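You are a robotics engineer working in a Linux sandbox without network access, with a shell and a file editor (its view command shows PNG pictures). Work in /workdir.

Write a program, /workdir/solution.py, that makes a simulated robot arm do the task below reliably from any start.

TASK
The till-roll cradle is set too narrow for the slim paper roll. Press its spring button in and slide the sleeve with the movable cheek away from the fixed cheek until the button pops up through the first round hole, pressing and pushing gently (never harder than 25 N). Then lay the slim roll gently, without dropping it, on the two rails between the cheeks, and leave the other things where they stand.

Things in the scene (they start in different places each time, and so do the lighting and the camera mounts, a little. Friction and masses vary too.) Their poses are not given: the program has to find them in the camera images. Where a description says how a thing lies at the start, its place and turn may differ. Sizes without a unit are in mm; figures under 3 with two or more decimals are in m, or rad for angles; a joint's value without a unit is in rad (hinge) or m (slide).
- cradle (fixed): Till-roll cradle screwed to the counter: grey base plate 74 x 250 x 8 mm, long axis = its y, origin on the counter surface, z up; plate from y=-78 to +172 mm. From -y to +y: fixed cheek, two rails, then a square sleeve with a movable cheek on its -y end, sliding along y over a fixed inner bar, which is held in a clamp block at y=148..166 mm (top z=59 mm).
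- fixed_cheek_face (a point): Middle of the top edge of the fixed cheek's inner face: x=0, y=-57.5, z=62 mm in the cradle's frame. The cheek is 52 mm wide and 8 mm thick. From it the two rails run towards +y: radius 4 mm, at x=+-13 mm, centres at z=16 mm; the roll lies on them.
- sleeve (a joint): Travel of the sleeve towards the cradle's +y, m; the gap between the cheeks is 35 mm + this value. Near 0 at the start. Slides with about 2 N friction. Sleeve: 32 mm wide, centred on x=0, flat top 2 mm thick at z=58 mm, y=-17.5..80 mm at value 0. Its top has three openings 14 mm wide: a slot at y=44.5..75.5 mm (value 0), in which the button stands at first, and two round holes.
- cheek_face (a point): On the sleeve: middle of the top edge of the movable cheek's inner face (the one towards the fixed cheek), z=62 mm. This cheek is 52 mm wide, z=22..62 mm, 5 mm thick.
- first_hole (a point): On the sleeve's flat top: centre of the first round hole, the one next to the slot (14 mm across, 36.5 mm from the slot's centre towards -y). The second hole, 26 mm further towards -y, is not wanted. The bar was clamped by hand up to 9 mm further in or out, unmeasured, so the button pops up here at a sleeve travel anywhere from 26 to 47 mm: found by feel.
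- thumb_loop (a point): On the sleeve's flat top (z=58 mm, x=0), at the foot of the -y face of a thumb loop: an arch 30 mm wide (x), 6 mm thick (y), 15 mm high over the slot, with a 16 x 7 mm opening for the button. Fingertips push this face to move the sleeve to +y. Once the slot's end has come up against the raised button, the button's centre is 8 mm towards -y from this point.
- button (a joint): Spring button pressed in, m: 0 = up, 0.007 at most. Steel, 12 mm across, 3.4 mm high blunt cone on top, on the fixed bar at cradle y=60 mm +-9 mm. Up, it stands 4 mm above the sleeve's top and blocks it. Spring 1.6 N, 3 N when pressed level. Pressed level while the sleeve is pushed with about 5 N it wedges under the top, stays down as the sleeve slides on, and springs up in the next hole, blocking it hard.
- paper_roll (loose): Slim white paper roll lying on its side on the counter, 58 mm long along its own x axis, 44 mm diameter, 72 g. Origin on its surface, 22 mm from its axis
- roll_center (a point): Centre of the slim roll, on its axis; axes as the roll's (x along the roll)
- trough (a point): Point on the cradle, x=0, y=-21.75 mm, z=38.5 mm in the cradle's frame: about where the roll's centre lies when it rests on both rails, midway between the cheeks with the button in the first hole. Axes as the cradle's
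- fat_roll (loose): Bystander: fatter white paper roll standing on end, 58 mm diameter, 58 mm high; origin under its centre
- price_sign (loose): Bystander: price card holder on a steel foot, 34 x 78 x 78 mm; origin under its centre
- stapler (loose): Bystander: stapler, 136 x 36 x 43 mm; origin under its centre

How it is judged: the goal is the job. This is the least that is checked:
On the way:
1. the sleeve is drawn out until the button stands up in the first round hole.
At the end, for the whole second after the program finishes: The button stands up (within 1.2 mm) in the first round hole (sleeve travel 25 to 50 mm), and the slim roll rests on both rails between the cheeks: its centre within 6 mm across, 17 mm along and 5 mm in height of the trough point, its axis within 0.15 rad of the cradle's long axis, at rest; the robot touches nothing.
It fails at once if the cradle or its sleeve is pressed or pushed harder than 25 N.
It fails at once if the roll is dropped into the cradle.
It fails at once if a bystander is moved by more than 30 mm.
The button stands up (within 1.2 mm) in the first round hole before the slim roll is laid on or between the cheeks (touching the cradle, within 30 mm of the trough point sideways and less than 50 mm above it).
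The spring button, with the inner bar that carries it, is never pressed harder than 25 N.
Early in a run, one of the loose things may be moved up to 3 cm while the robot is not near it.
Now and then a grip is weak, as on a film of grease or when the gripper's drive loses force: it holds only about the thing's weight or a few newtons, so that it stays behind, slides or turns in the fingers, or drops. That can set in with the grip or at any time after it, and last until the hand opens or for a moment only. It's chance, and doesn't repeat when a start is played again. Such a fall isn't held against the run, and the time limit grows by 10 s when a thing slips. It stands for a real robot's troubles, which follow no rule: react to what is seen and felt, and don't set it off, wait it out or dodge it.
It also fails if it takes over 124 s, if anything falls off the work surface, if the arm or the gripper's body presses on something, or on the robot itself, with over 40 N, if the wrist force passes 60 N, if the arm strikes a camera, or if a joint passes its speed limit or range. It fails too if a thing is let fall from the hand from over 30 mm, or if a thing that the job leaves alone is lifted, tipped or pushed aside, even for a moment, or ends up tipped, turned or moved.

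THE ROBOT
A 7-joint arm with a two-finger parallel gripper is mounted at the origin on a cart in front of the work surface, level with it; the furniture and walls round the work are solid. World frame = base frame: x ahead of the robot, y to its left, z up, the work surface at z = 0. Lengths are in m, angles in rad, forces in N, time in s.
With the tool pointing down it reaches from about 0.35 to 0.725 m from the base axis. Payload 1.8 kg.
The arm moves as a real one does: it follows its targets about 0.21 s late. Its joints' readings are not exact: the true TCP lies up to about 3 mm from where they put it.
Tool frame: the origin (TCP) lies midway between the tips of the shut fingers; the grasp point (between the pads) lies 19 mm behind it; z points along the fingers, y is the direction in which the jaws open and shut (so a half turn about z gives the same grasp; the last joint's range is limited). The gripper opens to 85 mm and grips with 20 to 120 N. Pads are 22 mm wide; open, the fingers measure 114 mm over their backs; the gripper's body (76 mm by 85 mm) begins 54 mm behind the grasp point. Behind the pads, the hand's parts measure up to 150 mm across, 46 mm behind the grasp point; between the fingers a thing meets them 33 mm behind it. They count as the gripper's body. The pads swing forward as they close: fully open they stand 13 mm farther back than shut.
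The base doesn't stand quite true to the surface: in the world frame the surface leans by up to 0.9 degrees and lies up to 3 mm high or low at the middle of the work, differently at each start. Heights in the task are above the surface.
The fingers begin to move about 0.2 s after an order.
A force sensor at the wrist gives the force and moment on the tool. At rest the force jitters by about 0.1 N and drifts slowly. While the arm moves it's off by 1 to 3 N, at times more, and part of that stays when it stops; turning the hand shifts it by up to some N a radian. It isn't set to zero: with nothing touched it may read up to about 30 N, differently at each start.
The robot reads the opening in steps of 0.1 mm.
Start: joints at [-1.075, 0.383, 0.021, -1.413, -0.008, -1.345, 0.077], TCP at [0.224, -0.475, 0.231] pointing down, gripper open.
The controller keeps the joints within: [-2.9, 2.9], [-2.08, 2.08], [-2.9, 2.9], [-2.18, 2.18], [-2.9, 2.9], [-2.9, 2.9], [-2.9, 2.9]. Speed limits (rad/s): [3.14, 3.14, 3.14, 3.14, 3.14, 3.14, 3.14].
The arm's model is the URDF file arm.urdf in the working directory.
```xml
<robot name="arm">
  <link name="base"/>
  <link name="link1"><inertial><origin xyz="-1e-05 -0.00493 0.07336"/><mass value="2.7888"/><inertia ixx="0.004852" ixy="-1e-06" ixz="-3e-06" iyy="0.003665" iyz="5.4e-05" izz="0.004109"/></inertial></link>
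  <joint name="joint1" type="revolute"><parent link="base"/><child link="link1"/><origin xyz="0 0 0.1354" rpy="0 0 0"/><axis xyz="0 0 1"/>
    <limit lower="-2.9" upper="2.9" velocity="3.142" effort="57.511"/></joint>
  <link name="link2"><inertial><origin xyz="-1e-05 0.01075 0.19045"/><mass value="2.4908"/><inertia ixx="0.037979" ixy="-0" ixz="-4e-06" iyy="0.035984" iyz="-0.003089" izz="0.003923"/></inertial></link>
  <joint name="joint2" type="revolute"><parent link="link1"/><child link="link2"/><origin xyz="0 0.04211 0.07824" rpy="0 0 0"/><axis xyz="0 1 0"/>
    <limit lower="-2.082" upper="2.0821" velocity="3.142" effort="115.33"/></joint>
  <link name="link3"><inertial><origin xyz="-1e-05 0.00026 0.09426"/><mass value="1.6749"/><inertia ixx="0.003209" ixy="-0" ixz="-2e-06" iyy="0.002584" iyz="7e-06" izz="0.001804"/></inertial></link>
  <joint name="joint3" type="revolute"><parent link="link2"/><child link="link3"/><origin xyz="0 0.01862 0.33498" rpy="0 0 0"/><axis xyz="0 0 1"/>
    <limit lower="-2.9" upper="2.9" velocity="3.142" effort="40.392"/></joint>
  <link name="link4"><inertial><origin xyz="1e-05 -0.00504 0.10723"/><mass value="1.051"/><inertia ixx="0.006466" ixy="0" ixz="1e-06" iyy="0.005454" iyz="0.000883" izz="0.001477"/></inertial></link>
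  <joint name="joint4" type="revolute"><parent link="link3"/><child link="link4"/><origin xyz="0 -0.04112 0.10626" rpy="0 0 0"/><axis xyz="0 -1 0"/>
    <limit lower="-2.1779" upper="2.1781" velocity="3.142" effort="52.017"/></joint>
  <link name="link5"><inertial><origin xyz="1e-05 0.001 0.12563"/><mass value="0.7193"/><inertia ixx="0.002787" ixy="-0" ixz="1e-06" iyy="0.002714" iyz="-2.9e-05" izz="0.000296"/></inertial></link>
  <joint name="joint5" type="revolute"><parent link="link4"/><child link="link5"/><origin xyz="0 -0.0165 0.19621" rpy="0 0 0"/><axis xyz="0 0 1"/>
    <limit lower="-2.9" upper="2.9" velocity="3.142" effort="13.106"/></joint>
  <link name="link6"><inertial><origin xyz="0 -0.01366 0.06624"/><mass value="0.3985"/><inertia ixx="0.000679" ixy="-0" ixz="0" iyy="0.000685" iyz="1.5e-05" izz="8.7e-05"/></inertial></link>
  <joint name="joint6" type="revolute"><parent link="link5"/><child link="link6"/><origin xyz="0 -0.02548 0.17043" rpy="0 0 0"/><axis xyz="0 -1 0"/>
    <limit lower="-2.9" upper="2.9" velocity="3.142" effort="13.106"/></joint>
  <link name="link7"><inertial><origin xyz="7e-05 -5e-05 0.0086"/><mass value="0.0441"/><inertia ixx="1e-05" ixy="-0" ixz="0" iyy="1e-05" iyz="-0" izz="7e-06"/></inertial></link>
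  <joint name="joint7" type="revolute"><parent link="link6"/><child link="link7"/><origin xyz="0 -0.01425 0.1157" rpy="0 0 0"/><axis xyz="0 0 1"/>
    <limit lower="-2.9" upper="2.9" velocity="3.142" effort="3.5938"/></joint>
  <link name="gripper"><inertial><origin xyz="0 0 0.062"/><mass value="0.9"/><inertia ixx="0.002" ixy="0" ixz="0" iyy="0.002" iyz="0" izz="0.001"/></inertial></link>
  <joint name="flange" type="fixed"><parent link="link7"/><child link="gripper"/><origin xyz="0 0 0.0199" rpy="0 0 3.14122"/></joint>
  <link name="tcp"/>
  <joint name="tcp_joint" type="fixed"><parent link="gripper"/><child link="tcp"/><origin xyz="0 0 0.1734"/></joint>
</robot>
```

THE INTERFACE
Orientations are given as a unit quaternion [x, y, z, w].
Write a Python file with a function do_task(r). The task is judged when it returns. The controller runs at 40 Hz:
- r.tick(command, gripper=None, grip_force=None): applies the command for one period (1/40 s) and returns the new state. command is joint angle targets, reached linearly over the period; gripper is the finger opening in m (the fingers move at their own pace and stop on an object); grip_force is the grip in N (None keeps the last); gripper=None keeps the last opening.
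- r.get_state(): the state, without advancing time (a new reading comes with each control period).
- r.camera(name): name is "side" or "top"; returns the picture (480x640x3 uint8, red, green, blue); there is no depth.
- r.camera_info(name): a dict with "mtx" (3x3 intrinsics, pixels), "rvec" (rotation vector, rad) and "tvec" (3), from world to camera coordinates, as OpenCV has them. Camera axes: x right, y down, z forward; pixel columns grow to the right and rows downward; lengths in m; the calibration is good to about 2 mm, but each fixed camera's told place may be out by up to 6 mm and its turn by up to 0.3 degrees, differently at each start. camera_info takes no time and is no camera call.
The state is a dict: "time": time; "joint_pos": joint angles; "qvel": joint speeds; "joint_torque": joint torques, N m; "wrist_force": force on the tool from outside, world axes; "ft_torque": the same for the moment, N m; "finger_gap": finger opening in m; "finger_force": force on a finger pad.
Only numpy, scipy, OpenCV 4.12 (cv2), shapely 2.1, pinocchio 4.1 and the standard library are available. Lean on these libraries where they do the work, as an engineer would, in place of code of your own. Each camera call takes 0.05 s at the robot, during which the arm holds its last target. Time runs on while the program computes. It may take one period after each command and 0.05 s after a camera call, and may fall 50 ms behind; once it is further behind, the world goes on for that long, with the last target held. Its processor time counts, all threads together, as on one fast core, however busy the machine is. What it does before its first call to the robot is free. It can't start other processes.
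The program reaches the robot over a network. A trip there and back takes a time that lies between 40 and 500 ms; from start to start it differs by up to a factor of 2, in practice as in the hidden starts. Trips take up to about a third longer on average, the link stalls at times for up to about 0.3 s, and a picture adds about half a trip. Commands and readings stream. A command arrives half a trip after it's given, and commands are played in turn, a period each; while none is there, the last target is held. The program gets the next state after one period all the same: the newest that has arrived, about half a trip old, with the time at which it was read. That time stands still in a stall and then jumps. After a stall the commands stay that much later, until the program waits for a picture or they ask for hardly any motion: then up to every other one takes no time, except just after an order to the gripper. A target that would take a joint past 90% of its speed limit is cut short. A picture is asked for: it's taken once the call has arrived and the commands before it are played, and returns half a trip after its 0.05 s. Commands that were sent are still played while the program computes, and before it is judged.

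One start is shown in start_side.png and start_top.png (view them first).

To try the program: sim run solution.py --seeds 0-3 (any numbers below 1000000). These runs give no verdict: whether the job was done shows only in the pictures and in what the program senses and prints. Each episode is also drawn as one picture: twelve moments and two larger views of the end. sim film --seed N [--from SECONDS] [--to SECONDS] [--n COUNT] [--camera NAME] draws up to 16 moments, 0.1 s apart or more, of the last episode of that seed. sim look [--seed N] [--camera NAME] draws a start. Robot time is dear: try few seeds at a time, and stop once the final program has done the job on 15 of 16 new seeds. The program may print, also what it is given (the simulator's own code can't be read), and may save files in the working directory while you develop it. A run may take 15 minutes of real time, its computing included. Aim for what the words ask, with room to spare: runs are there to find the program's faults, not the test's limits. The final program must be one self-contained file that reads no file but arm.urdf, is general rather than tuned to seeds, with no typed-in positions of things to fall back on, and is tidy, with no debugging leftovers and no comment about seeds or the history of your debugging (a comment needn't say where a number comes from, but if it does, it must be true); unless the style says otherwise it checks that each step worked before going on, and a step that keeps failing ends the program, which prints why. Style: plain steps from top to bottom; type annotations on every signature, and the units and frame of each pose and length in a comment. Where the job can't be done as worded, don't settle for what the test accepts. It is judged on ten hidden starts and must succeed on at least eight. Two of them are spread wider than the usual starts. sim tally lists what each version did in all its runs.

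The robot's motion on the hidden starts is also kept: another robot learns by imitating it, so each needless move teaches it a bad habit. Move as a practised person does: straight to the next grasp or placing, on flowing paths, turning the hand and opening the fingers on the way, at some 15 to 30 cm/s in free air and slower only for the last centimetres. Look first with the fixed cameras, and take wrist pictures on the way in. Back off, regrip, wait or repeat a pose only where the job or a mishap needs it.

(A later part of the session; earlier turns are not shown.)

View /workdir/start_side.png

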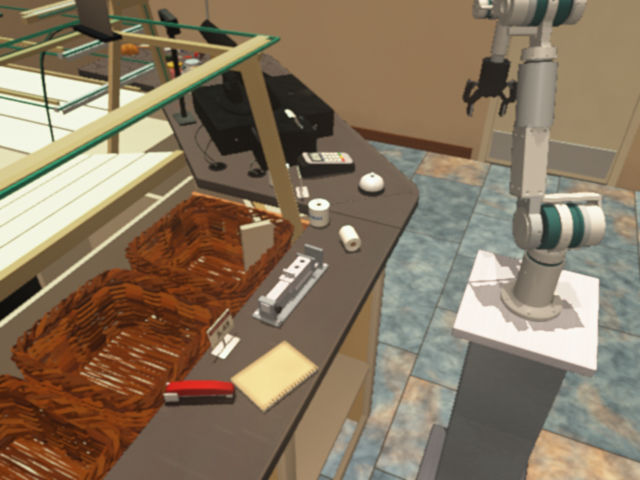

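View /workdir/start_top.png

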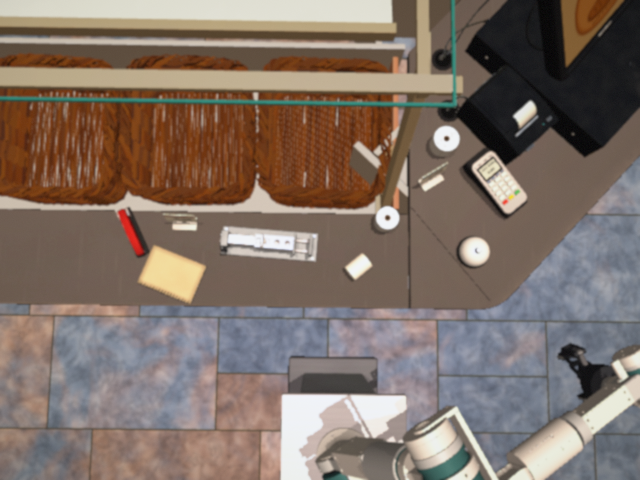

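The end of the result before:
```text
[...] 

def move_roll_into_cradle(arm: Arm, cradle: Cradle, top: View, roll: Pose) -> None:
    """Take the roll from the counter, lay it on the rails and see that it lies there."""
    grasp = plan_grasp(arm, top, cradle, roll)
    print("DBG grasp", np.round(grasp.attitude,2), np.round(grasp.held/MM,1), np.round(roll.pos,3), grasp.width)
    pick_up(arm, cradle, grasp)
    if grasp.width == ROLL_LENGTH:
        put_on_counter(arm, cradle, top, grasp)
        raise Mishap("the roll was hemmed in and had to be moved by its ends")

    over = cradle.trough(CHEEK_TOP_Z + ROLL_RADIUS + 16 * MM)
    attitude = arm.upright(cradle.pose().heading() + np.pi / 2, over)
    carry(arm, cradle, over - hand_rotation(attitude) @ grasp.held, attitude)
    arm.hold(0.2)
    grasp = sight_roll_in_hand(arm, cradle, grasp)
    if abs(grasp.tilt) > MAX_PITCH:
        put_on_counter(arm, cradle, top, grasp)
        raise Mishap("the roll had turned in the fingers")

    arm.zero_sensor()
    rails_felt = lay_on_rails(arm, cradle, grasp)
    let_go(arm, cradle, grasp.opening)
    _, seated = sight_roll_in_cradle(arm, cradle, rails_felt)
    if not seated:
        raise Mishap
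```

```bash
cd /workdir && sed -n 1040,1130p solution.py; cat dev/wrap.py; sim tally; ls dev pics | head -100
```

View /workdir/start_side.png

View /workdir/start_top.png

```text
    """Move a roll that is caught askew between the cheeks to the counter."""
    attitude = arm.upright(cradle.pose().heading() + np.pi / 2, roll.pos)
    axis = roll.rot[:, 0] @ turn("z", attitude[0])
    slope = -np.arctan(axis[2] / axis[0])
    attitude[2] = np.clip(slope, -MAX_PITCH, MAX_PITCH)
    grasp = grasp_at(roll.pos, attitude)._replace(tilt=attitude[2] - slope)
    pick_up(arm, cradle, grasp)
    put_on_counter(arm, cradle, top, grasp)


def move_roll_into_cradle(arm: Arm, cradle: Cradle, top: View, roll: Pose) -> None:
    """Take the roll from the counter, lay it on the rails and see that it lies there."""
    grasp = plan_grasp(arm, top, cradle, roll)
    print("DBG grasp", np.round(grasp.attitude,2), np.round(grasp.held/MM,1), np.round(roll.pos,3), grasp.width)
    pick_up(arm, cradle, grasp)
    if grasp.width == ROLL_LENGTH:
        put_on_counter(arm, cradle, top, grasp)
        raise Mishap("the roll was hemmed in and had to be moved by its ends")

    over = cradle.trough(CHEEK_TOP_Z + ROLL_RADIUS + 16 * MM)
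    attitude = arm.upright(cradle.pose().heading() + np.pi / 2, over)
    carry(arm, cradle, over - hand_rotation(attitude) @ grasp.held, attitude)
    arm.hold(0.2)
    grasp = sight_roll_in_hand(arm, cradle, grasp)
    if abs(grasp.tilt) > MAX_PITCH:
        put_on_counter(arm, cradle, top, grasp)
        raise Mishap("the roll had turned in the fingers")

    arm.zero_sensor()
    rails_felt = lay_on_rails(arm, cradle, grasp)
    let_go(arm, cradle, grasp.opening)
    _, seated = sight_roll_in_cradle(arm, cradle, rails_felt)
    if not seated:
        raise Mishap("the roll is not seen lying on the rails")


def stand_aside(arm: Arm, cradle: Cradle) -> None:
    """Take the hand up and along the cradle's +y, to where it hides the roll from neither camera."""
    y = min(cradle.pose().local(arm.pos)[1] + 0.22, 0.12)
    pos = cradle.pose().at(0, y, np.interp(y, (-0.05, 0.12), (0.14, 0.26)))
    arm.move(Waypoint(drawn_back(cradle, arm.pos, arm.attitude), arm.attitude, 0.18),
             Waypoint(pos, arm.upright(cradle.pose().heading() + np.pi / 2, pos), gap=2 * ROLL_RADIUS + OPEN_BY))


def load_roll(arm: Arm, cradle: Cradle, last_seen: Array) -> None:
    """Bring the slim roll from near `last_seen` (m, world) onto the rails, starting afresh after a mishap."""
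    for attempt in range(TRIES + 1):
        try:
            if attempt == 0:
                top = cradle.look(arm, "top")  # it may have been moved since the first picture
                roll = find_roll(top, cradle, last_seen)
            else:
                stand_aside(arm, cradle)
                top, roll = find_roll_at_rest(arm, cradle, last_seen)
            if roll is not None:
                last_seen = roll.pos
                move_roll_into_cradle(arm, cradle, top, roll)
                return
            roll, seated = sight_roll_in_cradle(arm, cradle) if attempt else (None, False)
            if seated:
                return
            if roll is None:
                raise Mishap("the roll is not to be seen")
            take_out_of_cradle(arm, cradle, top, roll)
            raise Mishap("the roll lay askew in the cradle")
        except Mishap as mishap:
            print(f"Mishap: {mishap}.")
    raise StepFailed("the roll could not be brought onto the rails")


def do_task(r: Any) -> None:
    """Do the whole job with the robot `r`."""
    arm = Arm(r)
    try:
        top, side = arm.look("top"), arm.look("side")
        cradle = find_cradle(top, side)
        roll = find_roll_at_start(top)
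        reach_over_sleeve(arm, cradle)
        touch_sleeve(arm, cradle)
        widen_cradle(arm, cradle)
        load_roll(arm, cradle, roll)
        print("The roll lies on the rails.")
    except StepFailed as reason:
        print(f"Stopped: {reason}.")
"""Builds dev/run.py = solution + a recorder."""
import sys
s=open('solution.py').read().replace('Path(__file__).with_name("arm.urdf")','"/workdir/arm.urdf"')
s+='''
_task=do_task
def do_task(r):
    import pickle,os,sys
    log=[];pics=[];keep={}
    class P:
        def get_state(s): return r.get_state()
        def camera_info(s,n): return r.camera_info(n)
        def camera(s,n):
            im=r.camera(n); pics.append((n,im,r.camera_info(n),r.get_state(),sys._getframe(2).f_code.co_name+'/'+sys._getframe(3).f_code.co_name)); return im
        def tick(s,q,g=None,f=None):
            fr=sys._getframe(1); arm=fr.f_locals['self']; names=[]
            while fr.f_code.co_name!='do_task':
                names.append(fr.f_code.co_name)
                if 'cradle' in fr.f_locals: keep['c']=fr.f_locals['cradle']
                fr=fr.f_back
            g,f=HOOK(arm,names,g,f,keep)
            st=r.tick(q,g,f); log.append(dict(st,cmd=arm.pos.copy(),pos=arm.forward(np.array(st['joint_pos'])).pos,push=arm.zero_force-st['wrist_force'],tag=names[1]+':'+names[2][:9],lag=arm.lag)); return st
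    try: _task(P())
    finally:
        c=keep.get('c'); k=0
        while os.path.exists(f'/workdir/data/run{k}.pkl'): k+=1
        pickle.dump((log,pics,dict(rot=c.rot,pos=c.pose().pos,in_top=c.in_top,in_side=c.in_side,travel=c.travel)),open(f'/workdir/data/run{k}.pkl','wb')); print('LOG',k,'lag',log[-1]['lag'])
def HOOK(arm,names,g,f,keep): return g,f
'''
if len(sys.argv)>1: s+=open(sys.argv[1]).read()
open('dev/run.py','w').write(s)
versions 1-7: 20 runs
version 8, dev/run.py: 1 runs, on seeds 2; peak wrist force 18 N, highest fall 0 mm, largest shift of a thing to be left alone 0 mm
version 9, dev/run.py: 4 runs, on seeds 0,4,11,139; peak wrist force 40 N, highest fall 0 mm, largest shift of a thing to be left alone 0 mm
version 10, dev/run.py: 4 runs, on seeds 3,6,11,111; peak wrist force 14 N, highest fall 0 mm, largest shift of a thing to be left alone 0 mm
version 11, dev/run.py: 4 runs, on seeds 1,5,7,117; peak wrist force 14 N, highest fall 0 mm, largest shift of a thing to be left alone 0 mm
version 12, dev/run.py: 1 runs, on seeds 3; peak wrist force 12 N, highest fall 0 mm, largest shift of a thing to be left alone 0 mm
version 13, dev/run.py: 1 runs, on seeds 3; peak wrist force 12 N, highest fall 0 mm, largest shift of a thing to be left alone 0 mm
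version 14, dev/run.py: 1 runs, on seeds 3; peak wrist force 12 N, highest fall 0 mm, largest shift of a thing to be left alone 0 mm
version 15, dev/run.py: 1 runs, on seeds 9; peak wrist force 12 N, highest fall 3 mm, largest shift of a thing to be left alone 0 mm
version 16, dev/run.py: 2 runs, on seeds 10,12; peak wrist force 13 N, highest fall 27 mm, largest shift of a thing to be left alone 0 mm
version 17, dev/run.py: 1 runs, on seeds 13; peak wrist force 15 N, highest fall 136 mm, largest shift of a thing to be left alone 0 mm
version 18, dev/run.py: 1 runs, on seeds 14; peak wrist force 16 N, highest fall 0 mm, largest shift of a thing to be left alone 0 mm
version 19, dev/run.py: 1 runs, on seeds 15; peak wrist force 20 N, highest fall 4 mm, largest shift of a thing to be left alone 0 mm
The program as it stands hasn't run.
dev:
cap.py
exp1.py
exp2.py
exp3.py
fit.py
h.py
h_drop.tmpl
h_off.tmpl
k.py
last.py
mk3.py
p1.py
p2.py
p3.py
pg.py
plot.py
pr.py
ps.py
run.py
t1.py
t10.py
t2.py
t3.py
t4.py
t5.py
t6.py
t7.py
t8.py
t9.py
v.py
v2.py
v3.py
vis.py
vz.py
wrap.py

pics:
film_15_0.png
film_16_0.png
film_17_0.png
film_18_2.png
film_19_11.png
film_20_4.png
film_21_2.png
film_25_0.png
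film_25_11.png
film_25_139.png
film_25_4.png
film_29_11.png
film_29_111.png
film_29_3.png
film_29_6.png
film_33_1.png
film_33_117.png
film_33_5.png
film_33_7.png
film_34_3.png
film_35_3.png
film_36_3.png
film_37_9.png
film_39_10.png
film_39_12.png
film_40_13.png
film_41_14.png
film_42_15.png
look_1.png
look_10.png
look_11.png
look_12.png
look_13.png
look_14.png
look_15.png
look_16.png
look_17.png
look_18.png
look_19.png
look_2.png
look_20.png
look_21.png
look_22.png
look_23.png
look_24.png
look_25.png
look_26.png
look_27.png
look_28.png
look_29.png
look_3.png
look_30.png
look_31.png
look_32.png
look_33.png
look_34.png
look_35.png
look_36.png
look_37.png
look_38.png
look_39.png
look_4.png
```

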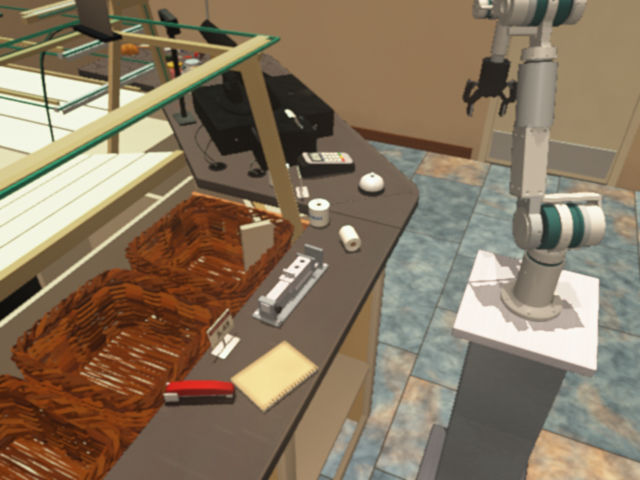

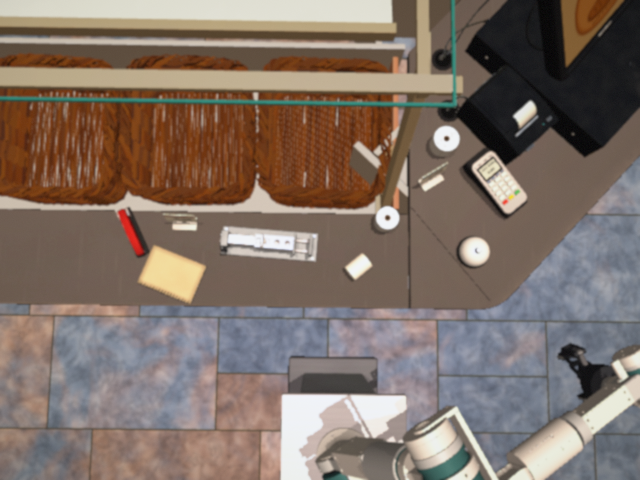

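```bash
cd /workdir && cat dev/t10.py; python dev/t10.py 2>&1 | tail -70; cat > /tmp/w.py <<'E'
import pickle,numpy as np,pinocchio as pin
m=pin.buildModelFromUrdf('arm.urdf');d=m.createData()
log,_,_=pickle.load(open('data/run20.pkl','rb'))
for l in log[-200::20]+log[-1:]:
    pin.forwardKinematics(m,d,np.array(l['joint_pos']));print(round(l['time'],1),l['tag'],l['pos'].round(3),[d.oMi[i].translation.round(3) for i in (4,5,6,7)])
E
python /tmp/w.py
```

```text
import sys; sys.path.insert(0,'.'); sys.path.insert(0,'dev')
from t2 import *
from multiprocessing import Pool
class A:
    inverse=lambda s,p,a:1
    upright=lambda s,h,p:np.array([h,0,0])
def job(i):
    k,v=V[i]; H=np.array(sorted(np.arange(-24, 24) * np.pi / 24, key=abs))
    t=time.process_time(); c,m=find_level(v,[],CRADLE,0,H[:9],within_reach(v)); t=time.process_time()-t
    e=Estimate(); e.add(np.eye(3),c.pos,1); cr=Cradle(c.rot,c.pos,c.pos,e,.036)
    r=find_roll(v,cr,find_roll_at_start(v)); ob=find_obstacles(v,cr,r); o=''
    try: g=plan_grasp(A(),v,cr,r); o=f'lean {g.attitude[1]} along {g.held[0]*1e3} w {g.width} room {clearance(g,ob,0)*1e3:.1f}'
    except StepFailed as x: o=str(x)
    if k<14:
        sv=mk(caps[k]['side'],caps[k]['side_info']); f,m2=find_level(v,[],CRADLE,0,H[:9]+np.pi,within_reach(v)); o+=' side %.2f flipped %.2f %.2f'%(find_shift(sv,[],CRADLE,c)[1],m2,find_shift(sv,[],CRADLE,f)[1])
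    return f'{k} {m:.2f} t{t:.2f} nobs {len(ob)-2} {o}'
with Pool(4) as p: print('\n'.join(p.map(job,range(len(V)))))
0 0.80 t0.29 nobs 1 lean 0.0 along 0.0 w 0.044 room 59.4 side 0.83 flipped 0.67 0.47
1 0.80 t0.26 nobs 2 lean 0.0 along 0.0 w 0.044 room 49.3 side 0.80 flipped 0.39 0.43
2 0.81 t0.26 nobs 1 lean 0.0 along 0.0 w 0.044 room 24.4 side 0.81 flipped 0.49 0.42
3 0.87 t0.25 nobs 1 lean 0.0 along 0.0 w 0.044 room 88.0 side 0.83 flipped 0.48 0.38
4 0.87 t0.29 nobs 1 lean 0.0 along 0.0 w 0.044 room 52.9 side 0.83 flipped 0.56 0.42
5 0.86 t0.23 nobs 2 lean 0.0 along 0.0 w 0.044 room 65.1 side 0.84 flipped 0.56 0.35
6 0.88 t0.24 nobs 1 lean 0.0 along 0.0 w 0.044 room 48.4 side 0.86 flipped 0.48 0.52
7 0.77 t0.24 nobs 1 lean 0.0 along 0.0 w 0.044 room 9.4 side 0.81 flipped 0.44 0.30
8 0.88 t0.27 nobs 0 lean 0.0 along 0.0 w 0.044 room 76.0 side 0.79 flipped 0.48 0.35
9 0.81 t0.25 nobs 0 lean 0.0 along 0.0 w 0.044 room 117.0 side 0.83 flipped 0.57 0.35
10 0.89 t0.25 nobs 1 lean 0.0 along 0.0 w 0.044 room 53.1 side 0.89 flipped 0.57 0.42
11 0.77 t0.28 nobs 1 lean 0.0 along 0.0 w 0.044 room 79.3 side 0.79 flipped 0.35 0.23
12 0.92 t0.26 nobs 2 lean 0.0 along 0.0 w 0.044 room 12.7 side 0.86 flipped 0.77 0.39
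13 0.82 t0.26 nobs 2 lean 0.0 along 0.0 w 0.044 room 28.9 side 0.81 flipped 0.47 0.24
100 0.82 t0.25 nobs 1 lean 0.0 along 0.0 w 0.044 room 7.0
101 0.84 t0.26 nobs 0 lean 0.0 along 0.0 w 0.044 room 83.1
102 0.68 t0.39 nobs 2 lean 0.0 along 0.0 w 0.044 room 18.3
103 0.87 t0.25 nobs 1 lean 0.0 along 0.0 w 0.044 room 29.7
104 0.82 t0.27 nobs 1 lean 0.0 along 0.0 w 0.044 room 41.8
105 0.85 t0.26 nobs 0 lean 0.0 along 0.0 w 0.044 room 179.4
106 0.77 t0.26 nobs 2 lean 0.0 along 0.0 w 0.044 room 69.4
107 0.81 t0.26 nobs 1 lean 0.0 along 0.0 w 0.044 room 60.8
108 0.76 t0.27 nobs 2 lean 0.0 along 0.0 w 0.044 room 12.5
109 0.78 t0.25 nobs 2 lean 0.0 along 0.0 w 0.044 room 19.4
110 0.80 t0.26 nobs 1 lean 0.0 along 0.0 w 0.044 room 36.4
111 0.85 t0.25 nobs 1 lean 0.0 along 0.0 w 0.044 room 37.7
112 0.85 t0.23 nobs 1 lean 0.0 along 0.0 w 0.044 room 20.3
113 0.83 t0.28 nobs 1 lean -0.15 along 0.0 w 0.044 room 7.3
114 0.86 t0.25 nobs 0 lean 0.0 along 0.0 w 0.044 room 128.8
115 0.86 t0.25 nobs 2 lean 0.0 along 0.0 w 0.044 room 42.4
116 0.88 t0.25 nobs 1 lean 0.0 along 0.0 w 0.044 room 24.8
117 0.72 t0.43 nobs 0 lean 0.0 along 0.0 w 0.044 room 72.6
118 0.85 t0.26 nobs 1 lean 0.0 along 0.0 w 0.044 room 20.3
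119 0.82 t0.26 nobs 0 lean 0.0 along 0.0 w 0.044 room 70.5
120 0.89 t0.27 nobs 2 lean 0.0 along 0.0 w 0.044 room 41.8
121 0.78 t0.25 nobs 1 lean 0.0 along 0.0 w 0.044 room 34.5
122 0.84 t0.26 nobs 1 lean -0.3 along 0.0 w 0.044 room 10.0
123 0.82 t0.27 nobs 0 lean 0.0 along 0.0 w 0.044 room 81.2
124 0.86 t0.24 nobs 3 lean 0.0 along 0.0 w 0.044 room 48.2
125 0.85 t0.25 nobs 1 lean 0.0 along 0.0 w 0.044 room 23.0
126 0.85 t0.25 nobs 1 lean 0.0 along 0.0 w 0.044 room 32.7
127 0.90 t0.23 nobs 2 lean 0.0 along 0.0 w 0.044 room 34.6
128 0.81 t0.24 nobs 1 lean 0.0 along 0.0 w 0.044 room 29.7
129 0.77 t0.25 nobs 1 lean 0.0 along 0.0 w 0.044 room 40.3
130 0.80 t0.26 nobs 2 lean 0.0 along 0.0 w 0.044 room 9.2
131 0.78 t0.25 nobs 1 lean 0.0 along 0.0 w 0.044 room 36.3
132 0.82 t0.24 nobs 2 lean 0.0 along 0.0 w 0.044 room 69.5
133 0.85 t0.25 nobs 1 lean 0.0 along 0.0 w 0.044 room 19.1
134 0.81 t0.25 nobs 0 lean 0.0 along 0.0 w 0.044 room 342.1
135 0.81 t0.26 nobs 1 lean 0.0 along 0.0 w 0.044 room 28.0
136 0.84 t0.27 nobs 1 lean 0.0 along 0.0 w 0.044 room 48.1
137 0.81 t0.28 nobs 1 lean 0.0 along 0.0 w 0.044 room 50.7
138 0.87 t0.25 nobs 1 lean 0.0 along 0.0 w 0.044 room 62.0
139 0.80 t0.25 nobs 2 lean -0.3 along 0.0 w 0.044 room 7.8
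140 0.79 t0.25 nobs 1 lean 0.0 along 0.0 w 0.044 room 32.8
141 0.81 t0.27 nobs 0 lean 0.0 along 0.0 w 0.044 room 124.9
142 0.88 t0.24 nobs 2 lean 0.0 along 0.0 w 0.044 room 24.4
143 0.80 t0.26 nobs 0 lean 0.0 along 0.0 w 0.044 room 196.1
144 0.82 t0.25 nobs 0 lean 0.0 along 0.0 w 0.044 room 133.8
145 0.86 t0.27 nobs 1 lean 0.0 along 0.0 w 0.044 room 19.7
146 0.72 t0.44 nobs 2 lean 0.0 along 0.0 w 0.044 room 48.3
147 0.84 t0.23 nobs 1 lean 0.0 along 0.0 w 0.044 room 86.2
39.1 move:pick_up [0.443 0.11  0.204] [array([0.1  , 0.052, 0.641]), array([0.28 , 0.096, 0.572]), array([0.439, 0.123, 0.513]), array([0.443, 0.11 , 0.397])]
39.7 move:pick_up [0.444 0.11  0.204] [array([0.1  , 0.052, 0.641]), array([0.28 , 0.096, 0.572]), array([0.439, 0.123, 0.513]), array([0.444, 0.11 , 0.397])]
40.2 move:pick_up [0.454 0.09  0.198] [array([0.111, 0.046, 0.639]), array([0.293, 0.075, 0.569]), array([0.454, 0.091, 0.508]), array([0.456, 0.082, 0.391])]
40.7 move:pick_up [ 0.507 -0.027  0.162] [array([0.223, 0.   , 0.595]), array([ 0.406, -0.027,  0.527]), array([ 0.563, -0.062,  0.464]), array([ 0.541, -0.057,  0.35 ])]
41.2 move:pick_up [ 0.552 -0.132  0.127] [array([ 0.337, -0.046,  0.495]), array([ 0.522, -0.095,  0.449]), array([ 0.681, -0.148,  0.408]), array([ 0.631, -0.151,  0.302])]
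41.7 move:pick_up [ 0.548 -0.184  0.062] [array([ 0.375, -0.062,  0.439]), array([ 0.554, -0.114,  0.377]), array([ 0.709, -0.171,  0.326]), array([ 0.647, -0.184,  0.228])]
42.2 pick_up:move_roll [ 0.515 -0.186  0.012] [array([ 0.369, -0.065,  0.447]), array([ 0.535, -0.116,  0.354]), array([ 0.678, -0.171,  0.275]), array([ 0.616, -0.185,  0.178])]
42.7 hold:let_go [ 0.511 -0.186  0.01 ] [array([ 0.368, -0.066,  0.448]), array([ 0.533, -0.116,  0.353]), array([ 0.675, -0.171,  0.272]), array([ 0.612, -0.186,  0.175])]
43.2 move:let_go [ 0.511 -0.186  0.01 ] [array([ 0.368, -0.066,  0.448]), array([ 0.533, -0.116,  0.352]), array([ 0.675, -0.171,  0.272]), array([ 0.612, -0.186,  0.175])]
43.7 move:let_go [ 0.51  -0.186  0.01 ] [array([ 0.368, -0.066,  0.448]), array([ 0.533, -0.116,  0.352]), array([ 0.675, -0.171,  0.272]), array([ 0.612, -0.186,  0.175])]
44.1 move:stand_asi [ 0.537 -0.188  0.056] [array([ 0.371, -0.064,  0.445]), array([ 0.548, -0.116,  0.376]), array([ 0.7  , -0.173,  0.319]), array([ 0.638, -0.187,  0.222])]
```

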